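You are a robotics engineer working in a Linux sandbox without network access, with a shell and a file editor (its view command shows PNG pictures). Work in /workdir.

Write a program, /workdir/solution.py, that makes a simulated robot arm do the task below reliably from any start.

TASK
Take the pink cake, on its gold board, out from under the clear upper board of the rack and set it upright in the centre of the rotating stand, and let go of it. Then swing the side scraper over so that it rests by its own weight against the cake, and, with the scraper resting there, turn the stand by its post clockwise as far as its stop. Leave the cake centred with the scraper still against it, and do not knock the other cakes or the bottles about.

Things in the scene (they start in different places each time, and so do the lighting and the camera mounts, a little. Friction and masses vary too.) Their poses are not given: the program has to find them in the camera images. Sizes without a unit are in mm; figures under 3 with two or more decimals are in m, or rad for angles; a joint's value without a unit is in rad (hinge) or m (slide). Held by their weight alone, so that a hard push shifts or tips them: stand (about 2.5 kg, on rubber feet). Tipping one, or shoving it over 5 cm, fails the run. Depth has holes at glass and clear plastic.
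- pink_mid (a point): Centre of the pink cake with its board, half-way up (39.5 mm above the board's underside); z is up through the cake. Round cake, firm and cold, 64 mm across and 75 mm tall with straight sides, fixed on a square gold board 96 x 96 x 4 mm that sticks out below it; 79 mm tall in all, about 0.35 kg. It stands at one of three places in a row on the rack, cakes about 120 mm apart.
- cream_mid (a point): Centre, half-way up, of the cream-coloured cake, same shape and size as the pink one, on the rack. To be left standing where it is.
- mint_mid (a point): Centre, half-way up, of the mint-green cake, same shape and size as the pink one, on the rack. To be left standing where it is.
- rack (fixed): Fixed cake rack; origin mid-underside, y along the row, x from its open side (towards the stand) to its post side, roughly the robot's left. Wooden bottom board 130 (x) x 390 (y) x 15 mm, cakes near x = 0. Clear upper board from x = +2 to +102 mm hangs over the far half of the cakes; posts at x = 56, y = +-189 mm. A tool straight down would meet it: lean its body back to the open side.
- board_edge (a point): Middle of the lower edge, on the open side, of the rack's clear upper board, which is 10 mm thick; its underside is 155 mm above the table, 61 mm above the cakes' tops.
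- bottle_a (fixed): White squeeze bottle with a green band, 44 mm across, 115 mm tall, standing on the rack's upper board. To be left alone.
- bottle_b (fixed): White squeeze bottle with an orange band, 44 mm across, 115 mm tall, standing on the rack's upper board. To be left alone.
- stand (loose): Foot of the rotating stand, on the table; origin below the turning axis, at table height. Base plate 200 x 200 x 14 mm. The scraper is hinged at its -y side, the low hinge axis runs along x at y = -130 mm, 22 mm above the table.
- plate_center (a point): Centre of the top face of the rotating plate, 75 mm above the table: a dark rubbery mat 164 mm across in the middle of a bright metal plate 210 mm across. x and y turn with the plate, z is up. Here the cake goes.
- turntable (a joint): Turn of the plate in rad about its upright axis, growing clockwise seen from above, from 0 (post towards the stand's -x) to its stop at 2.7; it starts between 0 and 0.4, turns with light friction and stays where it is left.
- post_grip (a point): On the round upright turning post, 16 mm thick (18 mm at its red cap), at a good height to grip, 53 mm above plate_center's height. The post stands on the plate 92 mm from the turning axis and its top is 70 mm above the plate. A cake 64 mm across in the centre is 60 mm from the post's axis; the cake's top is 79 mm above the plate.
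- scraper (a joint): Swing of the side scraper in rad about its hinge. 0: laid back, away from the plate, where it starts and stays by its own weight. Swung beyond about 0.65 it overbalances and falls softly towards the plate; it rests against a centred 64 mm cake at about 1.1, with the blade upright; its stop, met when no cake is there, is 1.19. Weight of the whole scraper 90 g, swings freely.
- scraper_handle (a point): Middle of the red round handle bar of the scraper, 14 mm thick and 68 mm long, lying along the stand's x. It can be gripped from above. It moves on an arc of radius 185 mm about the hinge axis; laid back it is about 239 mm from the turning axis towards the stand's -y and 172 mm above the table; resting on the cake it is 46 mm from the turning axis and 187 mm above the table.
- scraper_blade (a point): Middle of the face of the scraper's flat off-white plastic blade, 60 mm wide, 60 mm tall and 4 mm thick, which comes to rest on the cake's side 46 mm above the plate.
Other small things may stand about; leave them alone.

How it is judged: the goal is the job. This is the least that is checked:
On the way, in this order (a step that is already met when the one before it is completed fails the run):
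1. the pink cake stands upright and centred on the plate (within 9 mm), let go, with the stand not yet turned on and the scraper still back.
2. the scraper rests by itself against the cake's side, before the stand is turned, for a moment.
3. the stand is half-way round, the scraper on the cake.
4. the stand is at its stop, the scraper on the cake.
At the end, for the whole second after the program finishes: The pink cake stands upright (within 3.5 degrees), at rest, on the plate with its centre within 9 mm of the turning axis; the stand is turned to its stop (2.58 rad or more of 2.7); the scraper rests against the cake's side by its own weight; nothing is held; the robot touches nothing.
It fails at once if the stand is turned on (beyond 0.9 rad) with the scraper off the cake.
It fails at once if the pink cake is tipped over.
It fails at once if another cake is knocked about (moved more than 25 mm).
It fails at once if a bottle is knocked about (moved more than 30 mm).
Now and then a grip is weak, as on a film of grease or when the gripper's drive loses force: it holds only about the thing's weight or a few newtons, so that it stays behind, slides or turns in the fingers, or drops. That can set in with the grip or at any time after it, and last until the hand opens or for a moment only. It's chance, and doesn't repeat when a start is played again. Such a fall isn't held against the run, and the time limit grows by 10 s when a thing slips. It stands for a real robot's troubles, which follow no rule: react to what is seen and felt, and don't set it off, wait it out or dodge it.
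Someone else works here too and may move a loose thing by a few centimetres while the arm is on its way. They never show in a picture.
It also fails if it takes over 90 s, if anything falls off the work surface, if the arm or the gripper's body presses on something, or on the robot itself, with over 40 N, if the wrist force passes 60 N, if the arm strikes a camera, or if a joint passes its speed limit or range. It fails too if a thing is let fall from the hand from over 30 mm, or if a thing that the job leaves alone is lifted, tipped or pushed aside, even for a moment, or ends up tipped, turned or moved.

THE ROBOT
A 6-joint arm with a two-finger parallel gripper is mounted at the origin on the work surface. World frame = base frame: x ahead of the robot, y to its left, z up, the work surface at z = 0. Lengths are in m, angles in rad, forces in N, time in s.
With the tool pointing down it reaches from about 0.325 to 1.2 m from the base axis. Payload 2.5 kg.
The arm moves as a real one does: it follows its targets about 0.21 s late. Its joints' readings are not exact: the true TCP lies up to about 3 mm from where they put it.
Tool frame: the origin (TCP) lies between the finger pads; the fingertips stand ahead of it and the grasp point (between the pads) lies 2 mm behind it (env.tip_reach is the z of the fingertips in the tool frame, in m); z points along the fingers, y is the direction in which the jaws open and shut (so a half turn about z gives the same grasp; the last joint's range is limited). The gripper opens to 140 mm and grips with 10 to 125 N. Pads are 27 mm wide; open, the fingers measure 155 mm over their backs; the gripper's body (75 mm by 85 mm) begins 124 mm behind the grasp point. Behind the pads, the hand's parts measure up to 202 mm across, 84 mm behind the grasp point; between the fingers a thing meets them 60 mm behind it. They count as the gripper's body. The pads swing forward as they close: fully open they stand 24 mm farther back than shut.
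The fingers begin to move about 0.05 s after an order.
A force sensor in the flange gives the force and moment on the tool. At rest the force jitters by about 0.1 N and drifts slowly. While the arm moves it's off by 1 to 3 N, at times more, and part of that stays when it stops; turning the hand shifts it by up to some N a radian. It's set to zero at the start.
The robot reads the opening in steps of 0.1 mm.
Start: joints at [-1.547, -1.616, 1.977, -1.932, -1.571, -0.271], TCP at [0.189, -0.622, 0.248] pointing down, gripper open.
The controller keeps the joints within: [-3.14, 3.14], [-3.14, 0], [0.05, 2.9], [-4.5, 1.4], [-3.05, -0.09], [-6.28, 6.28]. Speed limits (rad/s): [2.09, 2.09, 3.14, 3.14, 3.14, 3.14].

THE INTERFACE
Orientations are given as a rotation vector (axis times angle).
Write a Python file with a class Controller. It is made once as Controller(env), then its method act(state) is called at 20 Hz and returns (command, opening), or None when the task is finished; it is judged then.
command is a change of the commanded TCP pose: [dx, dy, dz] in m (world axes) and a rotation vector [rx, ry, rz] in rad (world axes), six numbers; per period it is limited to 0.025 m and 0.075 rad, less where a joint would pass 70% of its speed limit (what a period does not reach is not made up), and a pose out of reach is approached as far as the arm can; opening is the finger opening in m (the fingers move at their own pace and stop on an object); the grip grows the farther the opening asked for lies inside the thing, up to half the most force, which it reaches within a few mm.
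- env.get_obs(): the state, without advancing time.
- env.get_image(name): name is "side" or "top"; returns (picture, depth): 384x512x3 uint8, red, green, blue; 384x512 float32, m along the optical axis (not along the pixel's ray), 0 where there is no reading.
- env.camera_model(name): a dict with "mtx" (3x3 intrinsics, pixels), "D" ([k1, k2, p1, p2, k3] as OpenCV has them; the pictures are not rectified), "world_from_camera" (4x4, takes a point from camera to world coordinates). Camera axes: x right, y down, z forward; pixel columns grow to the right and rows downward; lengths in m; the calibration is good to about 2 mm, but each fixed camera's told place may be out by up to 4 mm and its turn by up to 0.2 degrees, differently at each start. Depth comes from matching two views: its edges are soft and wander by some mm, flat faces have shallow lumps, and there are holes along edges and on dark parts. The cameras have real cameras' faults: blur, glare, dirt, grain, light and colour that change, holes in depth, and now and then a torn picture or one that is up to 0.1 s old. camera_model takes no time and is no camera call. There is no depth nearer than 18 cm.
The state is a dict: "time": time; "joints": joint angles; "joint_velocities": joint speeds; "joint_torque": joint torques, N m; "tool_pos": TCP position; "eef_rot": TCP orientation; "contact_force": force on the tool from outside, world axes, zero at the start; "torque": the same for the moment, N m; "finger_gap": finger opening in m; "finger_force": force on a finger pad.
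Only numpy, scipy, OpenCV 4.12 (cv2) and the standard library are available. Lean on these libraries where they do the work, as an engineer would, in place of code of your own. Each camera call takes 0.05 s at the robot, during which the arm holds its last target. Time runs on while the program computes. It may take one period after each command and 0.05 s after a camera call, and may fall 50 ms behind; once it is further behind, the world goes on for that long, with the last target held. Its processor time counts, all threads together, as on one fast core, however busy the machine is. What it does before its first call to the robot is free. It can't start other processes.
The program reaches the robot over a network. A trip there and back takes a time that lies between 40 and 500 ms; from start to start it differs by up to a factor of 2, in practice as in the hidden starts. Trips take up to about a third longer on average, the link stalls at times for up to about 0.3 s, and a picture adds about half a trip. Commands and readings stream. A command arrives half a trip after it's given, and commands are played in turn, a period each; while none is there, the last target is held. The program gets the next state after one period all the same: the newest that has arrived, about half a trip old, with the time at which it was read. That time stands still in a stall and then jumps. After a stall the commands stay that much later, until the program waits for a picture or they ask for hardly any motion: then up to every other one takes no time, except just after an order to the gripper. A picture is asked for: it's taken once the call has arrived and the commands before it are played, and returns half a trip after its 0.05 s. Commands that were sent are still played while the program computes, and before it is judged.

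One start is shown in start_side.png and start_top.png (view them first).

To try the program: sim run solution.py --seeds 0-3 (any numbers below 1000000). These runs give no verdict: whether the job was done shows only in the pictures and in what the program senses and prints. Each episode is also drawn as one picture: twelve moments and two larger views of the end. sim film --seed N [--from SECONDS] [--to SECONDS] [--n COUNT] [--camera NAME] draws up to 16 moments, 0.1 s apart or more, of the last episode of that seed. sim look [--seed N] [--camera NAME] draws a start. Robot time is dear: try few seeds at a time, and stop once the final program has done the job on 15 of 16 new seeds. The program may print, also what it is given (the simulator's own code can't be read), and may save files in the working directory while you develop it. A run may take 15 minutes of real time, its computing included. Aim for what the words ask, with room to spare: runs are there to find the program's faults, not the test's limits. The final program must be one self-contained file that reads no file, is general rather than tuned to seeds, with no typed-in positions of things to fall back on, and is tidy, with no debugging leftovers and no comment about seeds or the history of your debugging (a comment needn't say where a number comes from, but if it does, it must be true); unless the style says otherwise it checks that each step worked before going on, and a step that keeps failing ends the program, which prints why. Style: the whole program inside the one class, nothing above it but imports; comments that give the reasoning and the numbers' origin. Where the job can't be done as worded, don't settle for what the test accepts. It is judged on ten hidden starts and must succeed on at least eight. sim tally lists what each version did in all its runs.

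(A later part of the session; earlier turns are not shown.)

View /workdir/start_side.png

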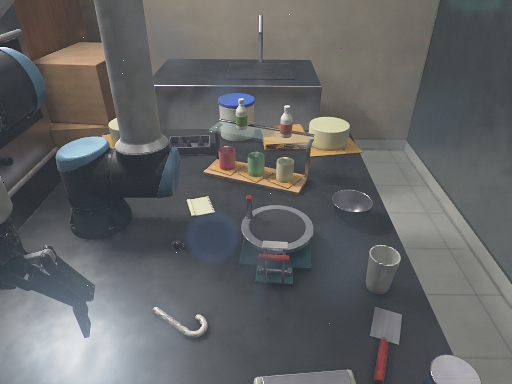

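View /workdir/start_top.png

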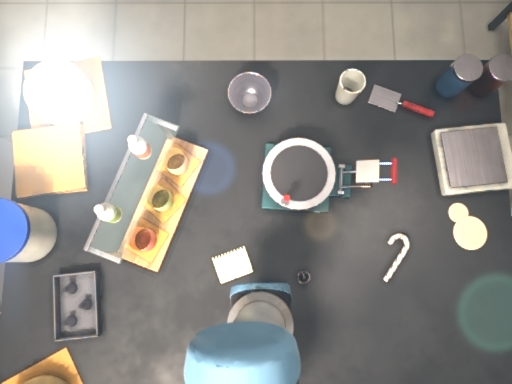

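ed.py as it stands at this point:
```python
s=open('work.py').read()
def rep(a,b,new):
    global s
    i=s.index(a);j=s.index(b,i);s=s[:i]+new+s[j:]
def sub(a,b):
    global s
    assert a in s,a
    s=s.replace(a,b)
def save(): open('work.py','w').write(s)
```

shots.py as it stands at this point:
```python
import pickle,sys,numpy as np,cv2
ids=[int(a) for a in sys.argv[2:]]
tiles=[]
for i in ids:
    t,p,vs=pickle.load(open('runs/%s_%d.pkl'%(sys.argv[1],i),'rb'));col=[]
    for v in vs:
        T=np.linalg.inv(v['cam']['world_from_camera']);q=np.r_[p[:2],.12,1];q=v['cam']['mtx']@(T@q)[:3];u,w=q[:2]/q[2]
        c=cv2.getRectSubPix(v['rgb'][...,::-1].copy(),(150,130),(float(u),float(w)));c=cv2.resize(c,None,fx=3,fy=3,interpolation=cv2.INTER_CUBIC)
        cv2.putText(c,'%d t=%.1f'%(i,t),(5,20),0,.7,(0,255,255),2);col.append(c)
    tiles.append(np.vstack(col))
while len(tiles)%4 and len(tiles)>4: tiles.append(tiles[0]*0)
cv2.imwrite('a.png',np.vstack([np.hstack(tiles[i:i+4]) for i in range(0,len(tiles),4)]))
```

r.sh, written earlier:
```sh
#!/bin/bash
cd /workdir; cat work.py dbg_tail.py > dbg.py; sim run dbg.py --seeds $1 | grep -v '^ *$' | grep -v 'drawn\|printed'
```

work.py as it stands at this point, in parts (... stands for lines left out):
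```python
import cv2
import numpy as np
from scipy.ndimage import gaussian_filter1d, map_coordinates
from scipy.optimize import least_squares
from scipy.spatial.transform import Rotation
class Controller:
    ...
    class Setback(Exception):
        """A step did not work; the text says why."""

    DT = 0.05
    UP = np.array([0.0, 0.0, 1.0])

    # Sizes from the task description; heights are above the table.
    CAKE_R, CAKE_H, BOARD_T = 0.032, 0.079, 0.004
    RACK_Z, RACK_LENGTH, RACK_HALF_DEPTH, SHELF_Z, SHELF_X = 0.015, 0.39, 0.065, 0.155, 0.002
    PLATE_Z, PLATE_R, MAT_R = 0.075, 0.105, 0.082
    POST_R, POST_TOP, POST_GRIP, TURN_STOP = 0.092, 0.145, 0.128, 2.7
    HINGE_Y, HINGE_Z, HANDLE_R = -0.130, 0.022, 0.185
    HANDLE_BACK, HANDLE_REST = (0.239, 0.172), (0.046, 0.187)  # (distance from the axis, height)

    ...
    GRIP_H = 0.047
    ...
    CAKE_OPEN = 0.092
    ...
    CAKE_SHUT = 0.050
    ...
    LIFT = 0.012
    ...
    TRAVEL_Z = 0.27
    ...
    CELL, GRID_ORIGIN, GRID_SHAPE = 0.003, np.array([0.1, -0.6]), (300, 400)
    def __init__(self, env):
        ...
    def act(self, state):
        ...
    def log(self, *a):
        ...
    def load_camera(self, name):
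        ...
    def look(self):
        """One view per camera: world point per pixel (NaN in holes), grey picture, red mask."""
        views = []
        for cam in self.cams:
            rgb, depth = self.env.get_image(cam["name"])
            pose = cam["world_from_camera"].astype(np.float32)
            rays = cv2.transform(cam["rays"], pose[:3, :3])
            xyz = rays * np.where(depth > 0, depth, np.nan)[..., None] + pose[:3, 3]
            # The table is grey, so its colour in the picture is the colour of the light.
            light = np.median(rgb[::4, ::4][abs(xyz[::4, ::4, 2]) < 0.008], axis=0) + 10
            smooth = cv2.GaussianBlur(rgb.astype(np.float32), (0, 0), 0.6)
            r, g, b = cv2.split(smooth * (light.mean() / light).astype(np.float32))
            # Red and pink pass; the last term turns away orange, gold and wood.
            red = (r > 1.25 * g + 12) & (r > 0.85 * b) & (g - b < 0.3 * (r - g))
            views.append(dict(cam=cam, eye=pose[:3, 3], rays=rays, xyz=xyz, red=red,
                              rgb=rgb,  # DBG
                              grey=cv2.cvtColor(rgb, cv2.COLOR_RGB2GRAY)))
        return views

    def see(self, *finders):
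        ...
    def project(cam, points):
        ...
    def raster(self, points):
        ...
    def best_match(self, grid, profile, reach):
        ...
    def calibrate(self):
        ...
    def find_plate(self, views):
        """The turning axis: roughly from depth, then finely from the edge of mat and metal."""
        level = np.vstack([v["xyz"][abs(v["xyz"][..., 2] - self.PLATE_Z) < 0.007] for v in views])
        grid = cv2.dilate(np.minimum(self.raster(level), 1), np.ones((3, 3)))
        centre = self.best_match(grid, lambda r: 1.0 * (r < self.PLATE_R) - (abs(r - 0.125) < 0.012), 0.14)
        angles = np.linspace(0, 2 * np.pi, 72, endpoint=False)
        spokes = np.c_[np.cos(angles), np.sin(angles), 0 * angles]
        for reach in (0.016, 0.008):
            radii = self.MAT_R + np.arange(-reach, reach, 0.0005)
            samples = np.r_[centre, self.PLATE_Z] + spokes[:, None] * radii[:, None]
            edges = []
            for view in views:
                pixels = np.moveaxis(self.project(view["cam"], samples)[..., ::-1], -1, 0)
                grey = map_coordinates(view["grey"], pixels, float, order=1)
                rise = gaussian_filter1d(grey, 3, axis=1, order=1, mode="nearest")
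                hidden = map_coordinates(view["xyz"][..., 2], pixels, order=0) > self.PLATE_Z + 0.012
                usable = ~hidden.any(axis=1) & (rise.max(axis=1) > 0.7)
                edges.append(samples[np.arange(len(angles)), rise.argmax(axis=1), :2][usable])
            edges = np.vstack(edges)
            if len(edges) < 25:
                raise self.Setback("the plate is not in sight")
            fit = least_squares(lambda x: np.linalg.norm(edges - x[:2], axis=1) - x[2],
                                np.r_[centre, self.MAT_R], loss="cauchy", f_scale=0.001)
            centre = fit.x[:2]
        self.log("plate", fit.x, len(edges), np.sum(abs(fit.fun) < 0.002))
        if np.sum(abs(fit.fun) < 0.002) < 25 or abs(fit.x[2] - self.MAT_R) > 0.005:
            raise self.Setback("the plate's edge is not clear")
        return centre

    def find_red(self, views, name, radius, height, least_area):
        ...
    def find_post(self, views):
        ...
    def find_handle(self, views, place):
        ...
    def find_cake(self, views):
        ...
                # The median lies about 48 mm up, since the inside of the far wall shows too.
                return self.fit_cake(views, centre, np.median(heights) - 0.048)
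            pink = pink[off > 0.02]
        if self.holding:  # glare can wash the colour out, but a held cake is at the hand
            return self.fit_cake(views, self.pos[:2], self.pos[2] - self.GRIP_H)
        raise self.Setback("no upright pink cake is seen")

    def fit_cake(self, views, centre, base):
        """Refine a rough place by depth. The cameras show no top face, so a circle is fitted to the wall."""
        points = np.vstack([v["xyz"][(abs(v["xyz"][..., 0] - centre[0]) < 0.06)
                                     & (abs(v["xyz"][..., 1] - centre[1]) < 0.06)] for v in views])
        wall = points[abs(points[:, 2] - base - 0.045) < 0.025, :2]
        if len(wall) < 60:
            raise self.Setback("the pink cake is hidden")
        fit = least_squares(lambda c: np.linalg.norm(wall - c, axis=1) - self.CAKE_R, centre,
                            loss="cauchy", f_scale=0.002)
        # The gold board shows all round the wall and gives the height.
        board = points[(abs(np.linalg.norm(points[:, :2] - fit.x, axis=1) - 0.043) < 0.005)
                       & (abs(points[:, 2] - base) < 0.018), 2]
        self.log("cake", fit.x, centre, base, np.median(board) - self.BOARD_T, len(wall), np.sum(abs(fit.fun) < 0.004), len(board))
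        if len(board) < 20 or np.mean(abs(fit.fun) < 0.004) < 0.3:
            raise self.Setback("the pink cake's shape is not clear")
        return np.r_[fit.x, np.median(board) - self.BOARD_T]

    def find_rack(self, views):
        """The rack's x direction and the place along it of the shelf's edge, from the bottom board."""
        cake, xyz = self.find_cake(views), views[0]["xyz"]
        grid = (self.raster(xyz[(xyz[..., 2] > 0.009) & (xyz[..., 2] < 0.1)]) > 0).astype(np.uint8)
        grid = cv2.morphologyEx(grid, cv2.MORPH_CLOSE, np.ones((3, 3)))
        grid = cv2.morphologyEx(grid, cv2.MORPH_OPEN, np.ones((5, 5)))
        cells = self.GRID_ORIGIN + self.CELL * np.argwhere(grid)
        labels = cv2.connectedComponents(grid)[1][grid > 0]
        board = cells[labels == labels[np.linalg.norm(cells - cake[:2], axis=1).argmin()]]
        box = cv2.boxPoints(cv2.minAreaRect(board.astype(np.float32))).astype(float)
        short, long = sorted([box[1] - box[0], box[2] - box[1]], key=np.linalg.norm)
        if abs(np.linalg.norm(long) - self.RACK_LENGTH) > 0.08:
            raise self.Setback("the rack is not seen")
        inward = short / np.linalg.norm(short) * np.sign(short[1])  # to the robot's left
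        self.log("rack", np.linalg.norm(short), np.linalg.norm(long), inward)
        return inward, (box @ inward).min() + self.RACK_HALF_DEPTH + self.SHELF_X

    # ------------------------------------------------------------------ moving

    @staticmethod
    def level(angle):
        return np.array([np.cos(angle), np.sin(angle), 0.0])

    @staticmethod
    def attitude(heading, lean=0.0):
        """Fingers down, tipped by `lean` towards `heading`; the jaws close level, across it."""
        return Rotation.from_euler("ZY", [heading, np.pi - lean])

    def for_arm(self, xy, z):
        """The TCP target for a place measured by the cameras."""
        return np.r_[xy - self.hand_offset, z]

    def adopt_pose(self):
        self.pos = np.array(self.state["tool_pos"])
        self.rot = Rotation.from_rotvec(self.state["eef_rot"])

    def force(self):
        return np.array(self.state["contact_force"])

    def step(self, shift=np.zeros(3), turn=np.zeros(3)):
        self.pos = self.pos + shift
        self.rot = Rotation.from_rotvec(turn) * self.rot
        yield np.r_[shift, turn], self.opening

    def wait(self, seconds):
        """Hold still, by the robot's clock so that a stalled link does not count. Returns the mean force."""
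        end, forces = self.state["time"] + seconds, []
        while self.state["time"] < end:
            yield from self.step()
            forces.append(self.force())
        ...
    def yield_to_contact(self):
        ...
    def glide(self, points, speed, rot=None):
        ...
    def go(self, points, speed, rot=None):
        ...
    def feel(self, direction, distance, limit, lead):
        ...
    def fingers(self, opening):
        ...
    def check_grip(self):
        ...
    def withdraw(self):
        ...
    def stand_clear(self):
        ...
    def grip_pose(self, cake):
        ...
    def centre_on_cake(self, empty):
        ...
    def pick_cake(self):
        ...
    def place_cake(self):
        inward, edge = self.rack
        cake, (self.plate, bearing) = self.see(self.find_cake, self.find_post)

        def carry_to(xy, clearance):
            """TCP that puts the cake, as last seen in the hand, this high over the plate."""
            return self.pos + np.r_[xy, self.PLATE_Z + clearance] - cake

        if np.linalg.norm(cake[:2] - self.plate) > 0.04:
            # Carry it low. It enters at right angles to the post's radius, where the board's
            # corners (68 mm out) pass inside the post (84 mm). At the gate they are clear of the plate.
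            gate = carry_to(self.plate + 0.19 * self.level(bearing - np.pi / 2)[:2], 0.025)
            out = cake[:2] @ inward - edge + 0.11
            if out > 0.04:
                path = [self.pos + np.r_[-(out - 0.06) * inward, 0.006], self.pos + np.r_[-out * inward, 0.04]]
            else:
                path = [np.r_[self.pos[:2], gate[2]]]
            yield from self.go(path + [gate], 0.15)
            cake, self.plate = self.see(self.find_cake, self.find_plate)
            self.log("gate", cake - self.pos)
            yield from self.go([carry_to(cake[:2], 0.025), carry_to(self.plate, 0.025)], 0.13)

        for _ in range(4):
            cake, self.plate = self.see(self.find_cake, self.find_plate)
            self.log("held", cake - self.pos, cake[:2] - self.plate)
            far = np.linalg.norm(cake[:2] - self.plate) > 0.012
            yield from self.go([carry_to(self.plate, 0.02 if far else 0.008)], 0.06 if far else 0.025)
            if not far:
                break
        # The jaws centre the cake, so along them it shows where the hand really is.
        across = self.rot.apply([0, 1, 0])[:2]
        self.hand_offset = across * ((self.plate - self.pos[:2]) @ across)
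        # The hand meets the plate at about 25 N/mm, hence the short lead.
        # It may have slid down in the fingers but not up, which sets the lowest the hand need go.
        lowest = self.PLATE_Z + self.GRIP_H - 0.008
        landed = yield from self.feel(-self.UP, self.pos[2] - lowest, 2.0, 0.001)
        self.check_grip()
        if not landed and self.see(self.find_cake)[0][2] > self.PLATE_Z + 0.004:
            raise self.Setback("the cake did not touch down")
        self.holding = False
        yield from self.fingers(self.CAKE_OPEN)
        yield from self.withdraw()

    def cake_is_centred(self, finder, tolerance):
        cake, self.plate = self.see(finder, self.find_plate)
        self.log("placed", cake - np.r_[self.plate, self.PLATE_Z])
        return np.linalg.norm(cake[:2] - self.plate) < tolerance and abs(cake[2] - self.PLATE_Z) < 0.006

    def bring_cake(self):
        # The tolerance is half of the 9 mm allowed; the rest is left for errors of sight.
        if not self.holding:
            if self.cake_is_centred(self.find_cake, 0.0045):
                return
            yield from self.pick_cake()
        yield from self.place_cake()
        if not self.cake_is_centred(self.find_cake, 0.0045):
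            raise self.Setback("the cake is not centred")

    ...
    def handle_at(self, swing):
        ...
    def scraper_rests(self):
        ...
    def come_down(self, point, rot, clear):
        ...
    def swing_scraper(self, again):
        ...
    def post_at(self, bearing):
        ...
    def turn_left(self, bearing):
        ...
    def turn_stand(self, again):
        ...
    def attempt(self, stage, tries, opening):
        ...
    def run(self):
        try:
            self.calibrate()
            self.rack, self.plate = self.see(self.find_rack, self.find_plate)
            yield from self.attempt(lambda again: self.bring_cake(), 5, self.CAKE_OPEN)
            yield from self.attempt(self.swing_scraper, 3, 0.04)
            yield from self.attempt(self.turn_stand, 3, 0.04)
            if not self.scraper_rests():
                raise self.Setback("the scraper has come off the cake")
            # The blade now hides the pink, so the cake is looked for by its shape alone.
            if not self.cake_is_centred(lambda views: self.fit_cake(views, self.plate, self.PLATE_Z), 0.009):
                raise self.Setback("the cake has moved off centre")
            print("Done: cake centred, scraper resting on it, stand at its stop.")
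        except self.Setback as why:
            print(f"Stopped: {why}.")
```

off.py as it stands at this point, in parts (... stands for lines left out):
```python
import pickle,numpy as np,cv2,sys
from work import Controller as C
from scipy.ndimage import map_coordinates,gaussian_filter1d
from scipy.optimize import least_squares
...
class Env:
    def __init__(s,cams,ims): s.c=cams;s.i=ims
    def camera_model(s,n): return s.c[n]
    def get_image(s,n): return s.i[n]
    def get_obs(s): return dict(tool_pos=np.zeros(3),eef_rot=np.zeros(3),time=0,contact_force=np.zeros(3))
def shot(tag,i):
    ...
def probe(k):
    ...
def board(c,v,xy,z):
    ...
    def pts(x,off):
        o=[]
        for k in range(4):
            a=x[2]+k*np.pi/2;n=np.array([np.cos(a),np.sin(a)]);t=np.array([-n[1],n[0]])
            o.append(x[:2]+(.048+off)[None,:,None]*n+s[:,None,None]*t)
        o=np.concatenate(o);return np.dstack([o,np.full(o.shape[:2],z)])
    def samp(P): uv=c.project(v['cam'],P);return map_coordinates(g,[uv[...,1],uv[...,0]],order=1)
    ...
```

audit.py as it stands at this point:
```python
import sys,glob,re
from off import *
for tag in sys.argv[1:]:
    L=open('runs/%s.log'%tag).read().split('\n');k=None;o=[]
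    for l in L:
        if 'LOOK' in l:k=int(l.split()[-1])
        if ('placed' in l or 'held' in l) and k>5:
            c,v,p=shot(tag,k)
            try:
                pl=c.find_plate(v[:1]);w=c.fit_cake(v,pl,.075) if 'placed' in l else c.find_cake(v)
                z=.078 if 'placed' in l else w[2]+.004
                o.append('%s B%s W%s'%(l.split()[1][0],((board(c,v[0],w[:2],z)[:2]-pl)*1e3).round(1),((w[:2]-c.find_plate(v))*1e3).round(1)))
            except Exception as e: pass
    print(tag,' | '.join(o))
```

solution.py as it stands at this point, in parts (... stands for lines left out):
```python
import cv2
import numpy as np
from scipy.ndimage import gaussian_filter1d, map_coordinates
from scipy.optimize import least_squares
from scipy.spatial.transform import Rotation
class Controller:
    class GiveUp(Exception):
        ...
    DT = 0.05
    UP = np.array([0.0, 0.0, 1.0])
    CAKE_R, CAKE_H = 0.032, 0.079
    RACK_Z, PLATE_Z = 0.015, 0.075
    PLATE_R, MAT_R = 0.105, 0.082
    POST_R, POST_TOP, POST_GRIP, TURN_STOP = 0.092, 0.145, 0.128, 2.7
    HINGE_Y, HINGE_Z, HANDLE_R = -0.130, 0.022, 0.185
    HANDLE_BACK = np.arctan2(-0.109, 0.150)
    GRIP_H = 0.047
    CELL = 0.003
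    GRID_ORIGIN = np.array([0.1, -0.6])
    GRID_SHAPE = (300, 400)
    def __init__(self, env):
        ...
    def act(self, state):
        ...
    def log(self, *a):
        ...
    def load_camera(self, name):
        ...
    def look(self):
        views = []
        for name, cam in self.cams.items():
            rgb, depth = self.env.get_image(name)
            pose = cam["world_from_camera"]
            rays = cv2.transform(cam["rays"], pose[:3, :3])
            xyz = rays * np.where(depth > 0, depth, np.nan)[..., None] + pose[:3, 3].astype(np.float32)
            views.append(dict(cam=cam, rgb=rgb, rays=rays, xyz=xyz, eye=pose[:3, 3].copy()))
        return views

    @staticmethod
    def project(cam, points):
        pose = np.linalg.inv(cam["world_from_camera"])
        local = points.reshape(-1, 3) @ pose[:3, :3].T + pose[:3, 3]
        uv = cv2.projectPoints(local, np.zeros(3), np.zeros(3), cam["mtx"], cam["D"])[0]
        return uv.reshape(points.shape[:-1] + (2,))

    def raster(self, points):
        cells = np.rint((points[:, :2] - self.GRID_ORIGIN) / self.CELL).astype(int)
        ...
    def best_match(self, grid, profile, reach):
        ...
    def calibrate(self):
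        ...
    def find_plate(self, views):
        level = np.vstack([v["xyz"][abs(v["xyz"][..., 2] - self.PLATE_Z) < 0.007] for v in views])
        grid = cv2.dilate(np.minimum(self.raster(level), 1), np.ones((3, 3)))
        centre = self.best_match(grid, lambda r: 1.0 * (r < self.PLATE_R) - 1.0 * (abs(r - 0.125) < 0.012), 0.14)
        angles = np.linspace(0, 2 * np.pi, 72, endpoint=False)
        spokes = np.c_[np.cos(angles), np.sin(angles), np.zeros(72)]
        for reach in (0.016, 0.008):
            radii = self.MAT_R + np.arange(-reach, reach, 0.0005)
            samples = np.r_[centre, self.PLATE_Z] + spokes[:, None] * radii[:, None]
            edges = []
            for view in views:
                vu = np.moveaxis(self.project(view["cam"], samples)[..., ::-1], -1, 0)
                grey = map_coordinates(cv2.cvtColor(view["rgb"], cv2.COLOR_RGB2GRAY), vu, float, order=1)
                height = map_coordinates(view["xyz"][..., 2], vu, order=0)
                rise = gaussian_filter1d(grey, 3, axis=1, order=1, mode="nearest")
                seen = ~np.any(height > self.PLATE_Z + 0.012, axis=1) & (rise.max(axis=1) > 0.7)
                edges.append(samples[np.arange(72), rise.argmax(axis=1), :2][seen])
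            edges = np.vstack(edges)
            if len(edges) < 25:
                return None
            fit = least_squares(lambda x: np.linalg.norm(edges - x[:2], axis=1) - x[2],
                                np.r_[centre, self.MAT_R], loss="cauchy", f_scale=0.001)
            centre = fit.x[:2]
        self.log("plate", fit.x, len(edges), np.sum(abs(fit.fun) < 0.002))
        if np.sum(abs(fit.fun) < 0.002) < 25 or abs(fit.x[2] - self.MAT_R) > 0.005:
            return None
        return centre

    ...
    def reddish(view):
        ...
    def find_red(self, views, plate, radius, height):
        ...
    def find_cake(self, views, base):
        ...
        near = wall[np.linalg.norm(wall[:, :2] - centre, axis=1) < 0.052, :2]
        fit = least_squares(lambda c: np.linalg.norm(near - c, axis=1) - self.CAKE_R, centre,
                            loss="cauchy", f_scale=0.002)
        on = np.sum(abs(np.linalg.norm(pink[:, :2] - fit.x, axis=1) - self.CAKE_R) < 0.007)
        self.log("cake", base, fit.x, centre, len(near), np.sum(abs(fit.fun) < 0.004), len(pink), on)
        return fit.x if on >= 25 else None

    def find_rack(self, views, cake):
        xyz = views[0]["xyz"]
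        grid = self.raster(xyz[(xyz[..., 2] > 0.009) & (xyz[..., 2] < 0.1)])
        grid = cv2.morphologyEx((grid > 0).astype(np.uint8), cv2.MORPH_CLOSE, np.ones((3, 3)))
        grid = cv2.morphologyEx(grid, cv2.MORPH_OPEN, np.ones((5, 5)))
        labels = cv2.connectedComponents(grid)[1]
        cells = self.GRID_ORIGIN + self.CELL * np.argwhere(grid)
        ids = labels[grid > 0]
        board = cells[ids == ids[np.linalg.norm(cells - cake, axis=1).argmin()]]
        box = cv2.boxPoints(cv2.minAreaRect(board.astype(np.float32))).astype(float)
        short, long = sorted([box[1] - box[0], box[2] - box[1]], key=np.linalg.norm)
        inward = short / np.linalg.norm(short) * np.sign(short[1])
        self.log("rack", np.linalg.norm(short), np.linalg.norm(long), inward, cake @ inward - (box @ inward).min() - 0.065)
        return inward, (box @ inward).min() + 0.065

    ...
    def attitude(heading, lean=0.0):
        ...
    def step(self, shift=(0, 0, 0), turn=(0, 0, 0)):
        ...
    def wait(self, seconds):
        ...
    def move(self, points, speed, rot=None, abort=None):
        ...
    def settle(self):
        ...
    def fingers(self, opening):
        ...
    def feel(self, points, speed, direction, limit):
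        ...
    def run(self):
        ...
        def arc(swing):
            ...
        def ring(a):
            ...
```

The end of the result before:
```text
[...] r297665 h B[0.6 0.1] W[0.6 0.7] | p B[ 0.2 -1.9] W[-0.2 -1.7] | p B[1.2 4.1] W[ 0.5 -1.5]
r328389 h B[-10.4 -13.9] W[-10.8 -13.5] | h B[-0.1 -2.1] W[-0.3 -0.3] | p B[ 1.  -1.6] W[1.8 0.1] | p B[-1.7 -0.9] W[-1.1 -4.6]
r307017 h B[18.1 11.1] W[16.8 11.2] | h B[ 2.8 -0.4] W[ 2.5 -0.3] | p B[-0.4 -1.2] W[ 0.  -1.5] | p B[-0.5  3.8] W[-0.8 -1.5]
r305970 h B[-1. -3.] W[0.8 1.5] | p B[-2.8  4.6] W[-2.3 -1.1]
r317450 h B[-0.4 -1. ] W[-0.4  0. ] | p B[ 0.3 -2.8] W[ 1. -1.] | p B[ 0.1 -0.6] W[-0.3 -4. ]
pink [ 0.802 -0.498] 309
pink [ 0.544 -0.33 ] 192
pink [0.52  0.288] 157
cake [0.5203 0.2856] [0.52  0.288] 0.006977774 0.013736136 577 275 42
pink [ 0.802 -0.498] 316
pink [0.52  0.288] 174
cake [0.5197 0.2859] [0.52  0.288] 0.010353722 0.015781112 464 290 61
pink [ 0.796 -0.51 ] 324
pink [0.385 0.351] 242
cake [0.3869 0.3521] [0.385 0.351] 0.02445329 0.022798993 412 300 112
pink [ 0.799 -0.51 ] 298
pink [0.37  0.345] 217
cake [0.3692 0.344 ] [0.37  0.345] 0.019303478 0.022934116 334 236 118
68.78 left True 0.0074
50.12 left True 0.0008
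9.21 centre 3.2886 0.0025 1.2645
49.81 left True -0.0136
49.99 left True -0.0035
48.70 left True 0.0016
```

```bash
cd /workdir; python3 - <<'E'
from ed import *
rep("    def fit_cake","    def find_rack",'''    def fit_cake(self, views, centre, base):
        """Refine a rough place by depth. The cameras show no top face, so a circle is fitted to the wall."""
        points = np.vstack([v["xyz"][(abs(v["xyz"][..., 0] - centre[0]) < 0.06)
                                     & (abs(v["xyz"][..., 1] - centre[1]) < 0.06)] for v in views])
        # The gold board is the commonest height just outside the wall.
        ring = points[abs(np.linalg.norm(points[:, :2] - centre, axis=1) - 0.043) < 0.005, 2]
        levels = base + np.arange(-0.015, 0.03, 0.0005)
        votes = np.exp(-((levels[:, None] - ring) / 0.004) ** 2).sum(axis=1)
        base = levels[votes.argmax()] - self.BOARD_T
        wall = points[abs(points[:, 2] - base - 0.045) < 0.025, :2]
        if len(wall) < 60 or votes.max() < 12:
            raise self.Setback("the pink cake is hidden")
        fit = least_squares(lambda c: np.linalg.norm(wall - c, axis=1) - self.CAKE_R, centre,
                            loss="cauchy", f_scale=0.002)
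        self.log("cake", fit.x, centre, base, len(wall), np.sum(abs(fit.fun) < 0.004), votes.max())
        if np.mean(abs(fit.fun) < 0.004) < 0.3:
            raise self.Setback("the pink cake's shape is not clear")
        return np.r_[fit.x, base]

    def refine_by_board(self, view, cake):
        """Over the dark mat, the gold board's edges place the cake better than its wall does."""
        gold = view["rgb"][..., 0].astype(np.float32) - view["rgb"][..., 2]
        sides = np.repeat(np.arange(4) * np.pi / 2, 17)
        along = np.tile(np.linspace(-0.04, 0.04, 17), 4)[:, None]

        def profiles(yaw, offsets):
            """Lines across the board's four edges: their points, goldness, and whether they are in sight."""
            normal, tangent = self.level(yaw + sides), self.level(yaw + sides + np.pi / 2)
            samples = ((cake + self.BOARD_T * self.UP + along * tangent)[:, None]
                       + normal[:, None] * (self.BOARD_HALF + offsets[:, None]))
            pixels = self.project(view["cam"], samples)
            hidden = map_coordinates(view["xyz"][..., 2], pixels, order=0) > cake[2] + 0.02
            return samples, map_coordinates(gold, pixels, order=1), ~hidden.any(axis=1)

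        yaw = max(np.arange(0, np.pi / 2, 0.05),
                  key=lambda a: -np.diff(profiles(a, np.array([-0.005, 0.005]))[1]).sum())
        samples, values, visible = profiles(yaw, np.arange(-0.009, 0.009, 0.0005))
        fall = -gaussian_filter1d(values, 3, axis=1, order=1, mode="nearest")
        usable = visible & (fall.max(axis=1) > 2)
        edges, sides = samples[np.arange(len(sides)), fall.argmax(axis=1)][usable], sides[usable]
        if len(edges) < 20:
            self.log("board few", len(edges))
            return cake
        fit = least_squares(
            lambda x: np.sum((edges - np.r_[x[:2], 0]) * self.level(x[2] + sides), axis=1) - self.BOARD_HALF,
            np.r_[cake[:2], yaw], loss="cauchy", f_scale=0.0015)
        good = sides[abs(fit.fun) < 0.0025]
        self.log("board", fit.x[:2] - cake[:2], len(edges), np.unique(good, return_counts=True)[1])
        if np.sum(np.unique(good, return_counts=True)[1] >= 4) < 3:  # three edges must be seen
            return cake
        return np.r_[fit.x[:2], cake[2]]

    def find_cake_over_plate(self, views):
        """The cake and the plate's centre from the same pictures, so that camera errors cancel."""
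        plate = self.find_plate(views)
        # Once the blade hides the pink, the cake is looked for by its shape alone.
        cake = self.fit_cake(views, plate, self.PLATE_Z) if self.turning else self.find_cake(views)
        if np.linalg.norm(cake[:2] - plate) < 0.02:
            cake = self.refine_by_board(views[0], cake)
        return cake, plate

''')
sub("CAKE_R, CAKE_H, BOARD_T = 0.032, 0.079, 0.004","CAKE_R, CAKE_H, BOARD_HALF, BOARD_T = 0.032, 0.079, 0.048, 0.004")
sub('''        return np.array([np.cos(angle), np.sin(angle), 0.0])''','''        """Level unit vector(s) at this bearing."""
        return np.stack([np.cos(angle), np.sin(angle), np.zeros_like(angle)], axis=-1)''')
sub('''        angles = np.linspace(0, 2 * np.pi, 72, endpoint=False)
        spokes = np.c_[np.cos(angles), np.sin(angles), 0 * angles]
''','''        spokes = self.level(np.linspace(0, 2 * np.pi, 72, endpoint=False))
''')
sub("np.arange(len(angles))","np.arange(len(spokes))")
sub('''np.moveaxis(self.project(view["cam"], samples)[..., ::-1], -1, 0)''','''self.project(view["cam"], samples)''')
sub('''map_coordinates(view["grey"], pixels''','''map_coordinates(cv2.cvtColor(view["rgb"], cv2.COLOR_RGB2GRAY), pixels''')
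rep("            views.append(dict(","        return views",'''            views.append(dict(cam=cam, eye=pose[:3, 3], rays=rays, xyz=xyz, rgb=rgb, red=red))
''')
sub("grey picture, red mask","picture, red mask")
sub('''    def project(cam, points):
''','''    def project(cam, points):
        """Pixel rows and columns of world points, laid out for map_coordinates."""
''')
sub("return uv.reshape(points.shape[:-1] + (2,))","return uv.reshape(-1, 2).T[::-1].reshape((2,) + points.shape[:-1])")
sub('''            cake, self.plate = self.see(self.find_cake, self.find_plate)
            self.log("held"''','''            (cake, self.plate), = self.see(self.find_cake_over_plate)
            self.log("held"''')
sub('''            yield from self.go([carry_to(self.plate, 0.02 if far else 0.008)], 0.06 if far else 0.025)
''','''            # The pads swing back as they open and draw the cake a little over 1 mm with them.
            aim = self.plate + 0.0012 * inward
            yield from self.go([carry_to(aim, 0.02 if far else 0.008)], 0.06 if far else 0.025)
''')
sub('''    def cake_is_centred(self, finder, tolerance):
        cake, self.plate = self.see(finder, self.find_plate)''','''    def cake_is_centred(self, tolerance):
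        (cake, self.plate), = self.see(self.find_cake_over_plate)''')
sub("self.cake_is_centred(self.find_cake, 0.0045)","self.cake_is_centred(0.005)")
sub("# The tolerance is half of the 9 mm allowed","# The tolerance is 5 of the 9 mm allowed")
sub('''            # The blade now hides the pink, so the cake is looked for by its shape alone.
            if not self.cake_is_centred(lambda views: self.fit_cake(views, self.plate, self.PLATE_Z), 0.009):''','''            if not self.cake_is_centred(0.009):''')
save()
o=open('off.py').read().replace("uv=c.project(v['cam'],P);return map_coordinates(g,[uv[...,1],uv[...,0]],order=1)","return map_coordinates(g,c.project(v['cam'],P),order=1)");open('off.py','w').write(o)
E
cat > audit.py <<'E'
import sys,glob,re,time
from off import *
for tag in sys.argv[1:]:
    L=open('runs/%s.log'%tag).read().split('\n');k=None;o=[];zs=[]
    for l in L:
        if 'LOOK' in l:
            k=int(l.split()[-1])
            if 5<=k<=10:
                c,v,p=shot(tag,k)
                try: z=c.find_cake(v)[2];zs.append('%.1f/%.0f'%(z*1e3,p[2]*1e3-47))
                except c.Setback as e: zs.append('X')
        if ('placed' in l or 'held' in l) and k>5:
            c,v,p=shot(tag,k);c.turning=float(l.split()[0])>45 and 'placed' in l
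            lg=[];c.log=lambda *a: lg.append(a) if 'board' in a[0] else 0
            t=time.process_time();w,pl=c.find_cake_over_plate(v);t=time.process_time()-t
            o.append('%s old%s new%s %s'%(l.split()[1][0],((board(c,v[0],w[:2],w[2]+.004)[:2]-c.find_plate(v[:1]))*1e3).round(1),((w[:2]-pl)*1e3).round(1),lg[0][-1] if lg else ''))
    print(tag,zs,round(t,2) if o else '','\n   ',' | '.join(o))
E
python3 audit.py r307580 r300205 r308798 r336557 r297665 r328389 r307017 r305970 r317450 r334644
```

```text
r307580 ['15.1/79', '15.6/15', '25.5/27', '26.0/27', '103.4/104', '99.1/101'] 0.03 
    h old[-16.7   8.3] new[-17.2   8. ] [15 15  3] | h old[-0.1 -0.3] new[-0.7  0.1] [17 17  1  3] | p old[ 1.3 -0.9] new[0.7 0.1] [17 16 17  2] | p old[-0.7  0.6] new[-3.5 -3.5] [17 17  2  3]
r300205 ['15.2/79', '14.5/15', '25.3/27', '27.0/27', '100.0/101', '100.2/102'] 0.03 
    h old[-1.  -0.2] new[0.  2.2] [15 17] | p old[-0.3 -4.4] new[ 0.9 -2.5] [15 10  1] | p old[-4.3  3.7] new[-2.9  2.9] [3 5 2]
r308798 ['15.3/78', '14.5/16', '25.8/28', '25.3/28', '100.9/104', '102.1/103'] 0.03 
    h old[-0.7  0.6] new[-0.5 -0.5] [17 17] | p old[ 0.2 -0.4] new[ 0.8 -1.3] [17 17] | p old[-0.7  1.4] new[ 0.3 -0.3] [17 17]
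r336557 ['14.8/80', '15.3/15', '25.1/27', '26.2/27', '102.0/103', '100.3/101'] 0.03 
    h old[0.2 0.8] new[1.4 2. ] [17 17] | p old[-2.1 -2.9] new[ 0.2 -1.8] [17 17  1  3] | p old[-2.6  3.1] new[-1.7  1.2] [17 17]
r297665 ['14.4/78', '14.4/15', '23.3/27', '14.9/183', '15.0/183', '13.9/80'] 0.03 
    p old[-152.7  444.4] new[-153.7  444.8]  | p old[-155.1  441.2] new[-154.6  442.7]  | h old[0.5 0.2] new[0.6 0.6] [17 15] | p old[ 0.  -1.9] new[-1.7  0.3] [11 17  9] | p old[1.  4.1] new[ 0.5 -1.5] [ 1  9 16  2]
r328389 ['13.2/78', '14.1/13', '25.4/25', '24.6/25', '102.1/102', '100.5/100'] 0.03 
    h old[-10.5 -13.8] new[-10.9 -13.5] [17 17  5  5] | h old[-0.3 -2. ] new[-0.6 -1.5] [17 17  3  5] | p old[ 0.9 -1.4] new[ 0.3 -1.3] [17 17 17  6] | p old[-1.9 -0.8] new[-2.4 -0.4] [ 8 17 17  4]
r307017 ['14.8/79', '14.6/15', '23.4/27', '22.9/27', '99.8/104', '100.6/104'] 0.03 
    h old[17.7 11.4] new[16.8 11.3]  | h old[ 2.7 -0.4] new[ 2.5 -0.4] [ 8 10  1] | p old[-0.7 -1. ] new[ 0.1 -1.4] [2 3 2 2] | p old[-0.7  3.8] new[-0.8 -1.5] 14
Traceback (most recent call last):
  File "/workdir/audit.py", line 16, in <module>
    o.append('%s old%s new%s %s'%(l.split()[1][0],((board(c,v[0],w[:2],w[2]+.004)[:2]-c.find_plate(v[:1]))*1e3).round(1),((w[:2]-pl)*1e3).round(1),lg[0][-1] if lg else ''))
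                                                                                      ~~~~~~~~~~~~^^^^^^^
  File "/workdir/work.py", line 161, in find_plate
    raise self.Setback("the plate is not in sight")
work.Controller.Setback: the plate is not in sight
```

```bash
cd /workdir; python3 - <<'E'
from ed import *
sub('''view["rgb"][..., 0].astype(np.float32) - view["rgb"][..., 2]''','''view["rgb"][..., 0] - 0.5 * view["rgb"][..., 2]''')
sub('''order=0) > cake[2] + 0.02
            return samples, map_coordinates(gold, pixels, order=1), ~hidden.any(axis=1)''','''order=0) > cake[2] + 0.03
            return samples, map_coordinates(gold, pixels, order=1), hidden''')
sub("and whether they are in sight","and which are hidden")
rep("        samples, values, visible","        if len(edges) < 20",'''        samples, values, hidden = profiles(yaw, np.arange(-0.009, 0.009, 0.0005))
        fall = -gaussian_filter1d(values, 3, axis=1, order=1, mode="nearest")
        steepest = np.arange(len(sides)), fall.argmax(axis=1)
        usable = ~hidden[steepest] & (fall[steepest] > 1)
        edges, sides = samples[steepest][usable], sides[usable]
''')
save()
E
sed -i "s/c.find_plate(v\[:1\]))/pl)/" audit.py
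python3 audit.py r307580 r300205 r308798 r336557 r297665 r328389 r307017 r305970 r317450 r334644
```

```text
r307580 ['15.1/79', '15.6/15', '25.5/27', '26.0/27', '103.4/104', '99.1/101'] 0.03 
    h old[-16.6   8. ] new[-16.5   8.9] [17 15  5  9] | h old[-0.  -0.4] new[-0.   0.4] [17 17  5  8] | p old[ 1.3 -1. ] new[ 1.2 -0.8] [17 17 17  8] | p old[-0.7  0.5] new[-1.2  0.9] [17 17 13  5]
r300205 ['15.2/79', '14.5/15', '25.3/27', '27.0/27', '100.0/101', '100.2/102'] 0.04 
    h old[-1.   0.9] new[-1.5  3. ] [17 17  1  4] | p old[-0.7 -4.4] new[-2.3 -4.7] [ 8 14 16  6] | p old[-4.2  4.3] new[-2.9  2.9] [17 17  1]
r308798 ['15.3/78', '14.5/16', '25.8/28', '25.3/28', '100.9/104', '102.1/103'] 0.03 
    h old[-0.7  0.6] new[-1.  2.] [17 17  6  5] | p old[ 0.2 -0.4] new[-0.5  0.4] [17 17 17  5] | p old[-0.6  1.4] new[-1.7  3.1] [17 17  7]
r336557 ['14.8/80', '15.3/15', '25.1/27', '26.2/27', '102.0/103', '100.3/101'] 0.03 
    h old[0.  1.2] new[-0.1  2.5] [17 17  4 10] | p old[-2.1 -2.9] new[-2.2 -2.5] [17 17 15 12] | p old[-2.6  3.3] new[-3.2  4. ] [12 17 15  7]
r297665 ['14.4/78', '14.4/15', '23.3/27', '14.9/183', '15.0/183', '13.9/80'] 0.03 
    p old[-152.8  444.2] new[-153.7  444.8]  | p old[-155.2  441.1] new[-154.6  442.7]  | h old[0.4 0.8] new[0.  2.7] [17 17  2  4] | p old[-0.2 -1.8] new[-0.2 -1.3] [17 17 15 13] | p old[0.8 4.4] new[0.3 5. ] [14 17 17  5]
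r328389 ['13.2/78', '14.1/13', '25.4/25', '24.6/25', '102.1/102', '100.5/100'] 0.03 
    h old[-10.4 -13.6] new[-10.6 -13.6] [17 17  9  9] | h old[-0.1 -1.7] new[-0.3 -1.6] [17 17  8 10] | p old[ 1.  -1.3] new[ 0.9 -1.4] [17 17 17 14] | p old[-1.9 -0.6] new[-2.1 -0.6] [16 17 17  8]
r307017 ['14.8/79', '14.6/15', '23.4/27', '22.9/27', '99.8/104', '100.6/104'] 0.04 
    h old[17.5 12. ] new[16.8 11.3]  | h old[2.4 0.3] new[ 2.5 -0.4] [17 17  1] | p old[-0.5 -0.9] new[ 0.1 -1.4] [ 3  9 11] | p old[-1.3  4.6] new[-0.8 -1.5] [4 3 2 3]
r305970 ['14.1/78', '15.2/14', '25.3/26', '25.8/26', '25.0/26', '104.7/103'] 0.03 
    h old[0.4 0.6] new[0.8 1.6] [17 17] | p old[ 3.7 -3.1] new[ 0.1 -3.1] 17 | p old[-0.3  6.7] new[-2.2 -1.2] [ 8 17]
r317450 ['16.4/79', '15.9/16', '25.5/28', '26.4/28', '100.6/103', '99.8/103'] 0.03 
    h old[-0.6 -0. ] new[-0.7  0.9] [17 17  3  6] | p old[ 0.2 -2.6] new[-0.5 -2.6] [13 17 17 12] | p old[-0.   0.3] new[-0.4  0.4] [17 17 10  8]
r334644 ['15.0/79', '15.0/15', '25.5/27', '25.4/27', '24.8/27', '25.4/27']
```

```bash
cd /workdir; python3 - <<'E'
from ed import *
rep("        fit = least_squares(\n            lambda x: np.sum((edges","        good = sides",'''        # The size is fitted too, since a bright board looks up to a millimetre or two too large.
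        fit = least_squares(
            lambda x: np.sum((edges - np.r_[x[:2], 0]) * self.level(x[2] + sides), axis=1) - x[3],
            np.r_[cake[:2], yaw, self.BOARD_HALF], loss="cauchy", f_scale=0.0015)
''')
sub('''        if np.sum(np.unique(good, return_counts=True)[1] >= 4) < 3:  # three edges must be seen
''','''        edges_seen = np.sum(np.unique(good, return_counts=True)[1] >= 5)
        if edges_seen < 3 or len(good) < 35 or abs(fit.x[3] - self.BOARD_HALF) > 0.003:
''')
save()
E
python3 audit.py r307580 r300205 r308798 r336557 r297665 r328389 r307017 r305970 r317450 | grep old; grep -B6 "held\|placed" runs/r307017.log runs/r305970.log | grep LOOK;  python3 shots.py r307017 10 11 12 22; cp a.png b.png; python3 shots.py r305970 11 12 13 23;python3 -c "
import cv2,numpy as np;cv2.imwrite('a.png',np.vstack([cv2.imread('b.png')[:390],cv2.imread('a.png')[:390]]))"
```

View /workdir/a.png

```text
    h old[-16.6   8. ] new[-16.6   8.2] [17 15  5  9] | h old[-0.  -0.4] new[-0.1 -0.4] [17 17  5  9] | p old[ 1.3 -1. ] new[ 1.4 -1. ] [17 17 17 10] | p old[-0.8  0.5] new[-0.8  0.6] [17 17 13  6]
    h old[-0.9  0.8] new[-1.4  1. ] [17 17  5 11] | p old[-0.7 -4.4] new[-1.  -4.6] [17 17 17 13] | p old[-4.3  4.3] new[-4.4  4.1] [17 17  6 10]
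    h old[-0.7  0.6] new[-0.8  0.7] [17 17  6  7] | p old[ 0.2 -0.4] new[ 0.2 -0.2] [17 17 17  9] | p old[-0.6  1.4] new[-0.7  1.8] [17 17  8  8]
    h old[0.  1.2] new[-0.2  1.5] [17 17  6 10] | p old[-2.1 -2.9] new[-2.1 -2.9] [17 17 17 13] | p old[-2.6  3.3] new[-3.   3.3] [12 17 17  8]
    p old[-152.8  444.2] new[-153.7  444.8]  | p old[-155.2  441.1] new[-154.6  442.7]  | h old[0.4 0.8] new[0.4 1. ] [17 17  5 10] | p old[-0.2 -1.8] new[ 0.1 -1.6] [17 17 17 17] | p old[0.7 4.4] new[0.8 4.4] [14 17 17  5]
    h old[-10.5 -13.6] new[-10.6 -13.6] [17 17  9  9] | h old[-0.1 -1.7] new[-0.2 -1.8] [17 17  8 10] | p old[ 1.  -1.3] new[ 1.  -1.4] [17 17 17 14] | p old[-1.9 -0.6] new[-2.  -0.9] [16 17 17 11]
    h old[17.5 12. ] new[16.8 11.3]  | h old[2.5 0.4] new[2.1 0.5] [17 17  6 11] | p old[-0.5 -0.9] new[ 0.1 -1.4] [15 17 17 12] | p old[-1.3  4.6] new[-0.8 -1.5] [4 4 3 4]
    h old[0.4 0.7] new[0.1 0.5] [17 17  1 12] | p old[ 3.7 -3.1] new[ 0.1 -3.1] 17 | p old[-0.3  6.7] new[-2.2 -1.2] [ 8 17]
    h old[-0.6  0. ] new[-0.8 -0.2] [17 17  3  9] | p old[ 0.2 -2.6] new[ 0.1 -2.7] [17 17 17 12] | p old[-0.1  0.3] new[ 0.  -0.1] [17 17 10 11]
runs/r307017.log-0.00 LOOK 3
runs/r307017.log-15.64 LOOK 10
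runs/r307017.log-16.67 LOOK 11
runs/r307017.log-22.19 LOOK 12
runs/r307017.log-49.81 LOOK 21
runs/r307017.log-49.81 LOOK 22
runs/r305970.log-0.00 LOOK 3
runs/r305970.log-17.31 LOOK 11
runs/r305970.log-22.89 LOOK 12
runs/r305970.log-49.99 LOOK 21
runs/r305970.log-49.99 LOOK 22
Traceback (most recent call last):
  File "/workdir/shots.py", line 5, in <module>
    t,p,vs=pickle.load(open('runs/%s_%d.pkl'%(sys.argv[1],i),'rb'));col=[]
                       ~~~~^^^^^^^^^^^^^^^^^^^^^^^^^^^^^^^^^^^^^^^
FileNotFoundError: [Errno 2] No such file or directory: 'runs/r305970_23.pkl'
```

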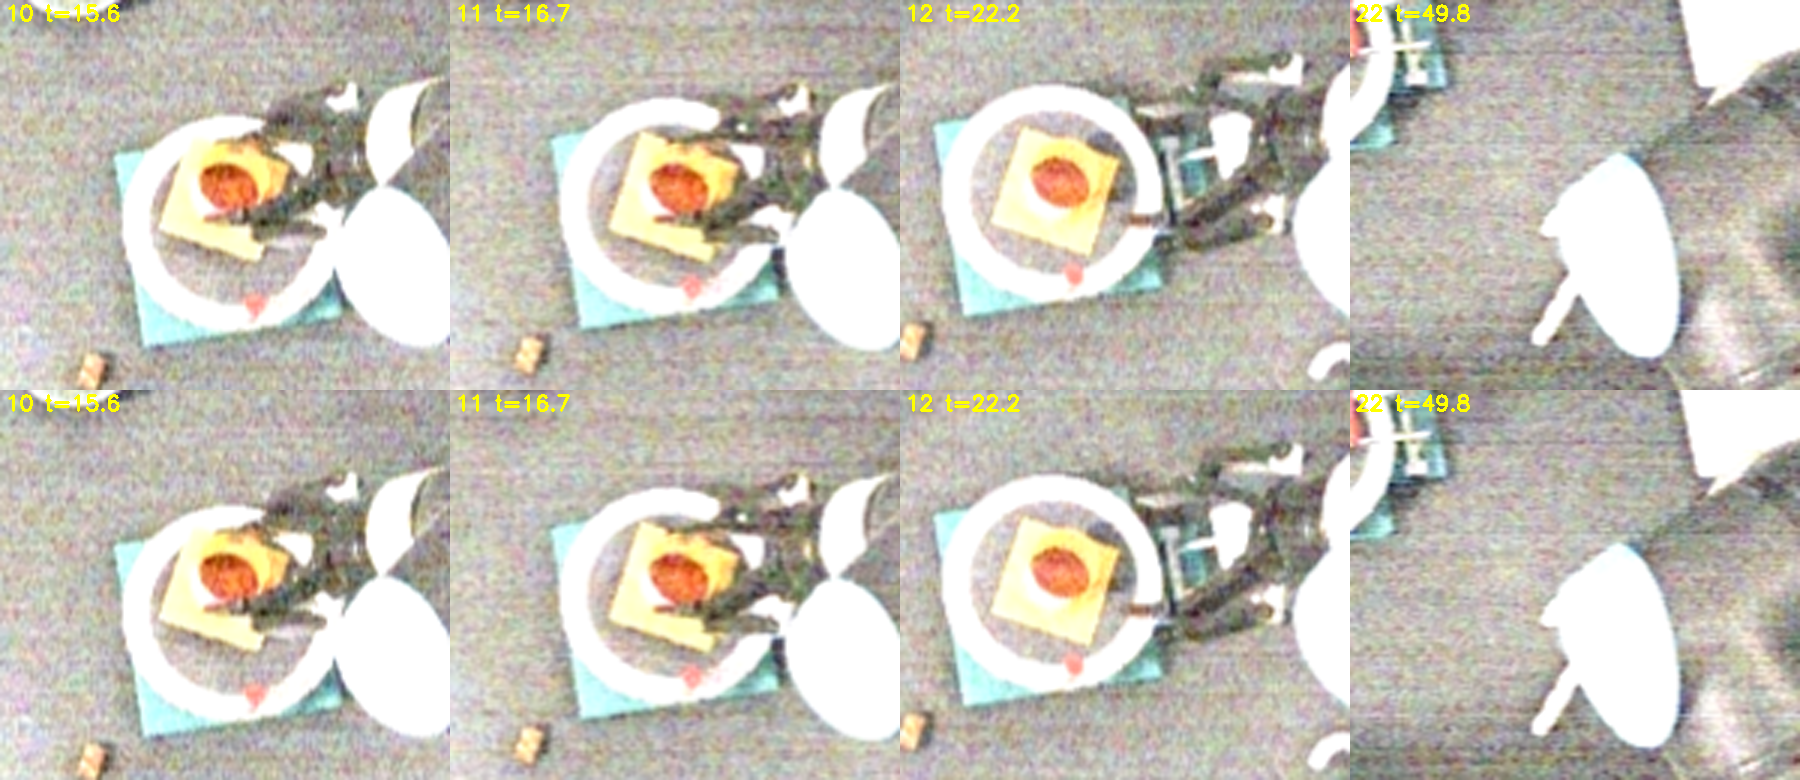

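```bash
cd /workdir; python3 shots.py r305970 9 11 12 22; ./r.sh 10,13-19
```

View /workdir/a.png

```text
seed 10: ran (50.88 s, 0.05 s of it while the program computed)
  peaks (forces smoothed over 0.04 s; joint_speed as a share of its limit): {'wrist_N': 9.38, 'joint_speed': 0.27}
    tag r334644
    Done: cake centred, scraper resting on it, stand at its stop.
seed 13: ran (41.85 s, 0.08 s of it while the program computed)
  peaks (forces smoothed over 0.04 s; joint_speed as a share of its limit): {'wrist_N': 10.5, 'joint_speed': 0.22}; upsets: ['stand was moved 32 mm at 3.1 s']
    tag r333003
    21.8 s: the pink cake's shape is not clear; trying again
    23.1 s: no upright pink cake is seen; trying again
    37.5 s: the cake is not centred; trying again
    38.5 s: no upright pink cake is seen; trying again
    Stopped: no upright pink cake is seen.
    21.81 ! see the pink cake's shape is not clear
    21.81 ! see the pink cake's shape is not clear
    21.81 ! see the pink cake's shape is not clear
    21.81 ! setback the pink cake's shape is not clear
    23.07 ! see no upright pink cake is seen
    23.07 ! see no upright pink cake is seen
    23.07 ! see no upright pink cake is seen
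    23.07 ! setback no upright pink cake is seen
    24.67 ! see the pink cake's shape is not clear
    24.67 ! see no upright pink cake is seen
    26.77 ! see no upright pink cake is seen
    26.77 ! see no upright pink cake is seen
    29.06 ! see no upright pink cake is seen
    29.06 ! see no upright pink cake is seen
    37.51 ! see no upright pink cake is seen
    37.51 ! setback the cake is not centred
    38.51 ! see no upright pink cake is seen
    38.51 ! see no upright pink cake is seen
    38.51 ! see no upright pink cake is seen
    38.51 ! setback no upright pink cake is seen
    39.74 ! see no upright pink cake is seen
    39.74 ! see the pink cake's shape is not clear
    39.74 ! see no upright pink cake is seen
seed 14: ran (50.8 s)
  peaks (forces smoothed over 0.04 s; joint_speed as a share of its limit): {'wrist_N': 9.38, 'joint_speed': 0.28}
    tag r329366
    Done: cake centred, scraper resting on it, stand at its stop.
seed 15: ran (52.32 s)
  peaks (forces smoothed over 0.04 s; joint_speed as a share of its limit): {'wrist_N': 10.24, 'joint_speed': 0.27}
    tag r304238
    Done: cake centred, scraper resting on it, stand at its stop.
seed 16: ran (51.82 s)
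  peaks (forces smoothed over 0.04 s; joint_speed as a share of its limit): {'wrist_N': 8.26, 'joint_speed': 0.27}; upsets: ['stand was moved 20 mm at 3.5 s']
    tag r308880
    Done: cake centred, scraper resting on it, stand at its stop.
seed 17: ran (52.77 s, 0.05 s of it while the program computed)
  peaks (forces smoothed over 0.04 s; joint_speed as a share of its limit): {'wrist_N': 10.03, 'joint_speed': 0.27}
    tag r337080
    Done: cake centred, scraper resting on it, stand at its stop.
seed 18: ran (55.38 s)
  peaks (forces smoothed over 0.04 s; joint_speed as a share of its limit): {'wrist_N': 9.45, 'joint_speed': 0.29}; upsets: ['stand was moved 35 mm at 16.3 s']
    tag r317849
    Done: cake centred, scraper resting on it, stand at its stop.
seed 19: ran (51.88 s)
  peaks (forces smoothed over 0.04 s; joint_speed as a share of its limit): {'wrist_N': 8.58, 'joint_speed': 0.27}
    tag r329934
    Done: cake centred, scraper resting on it, stand at its stop.
8 run
```

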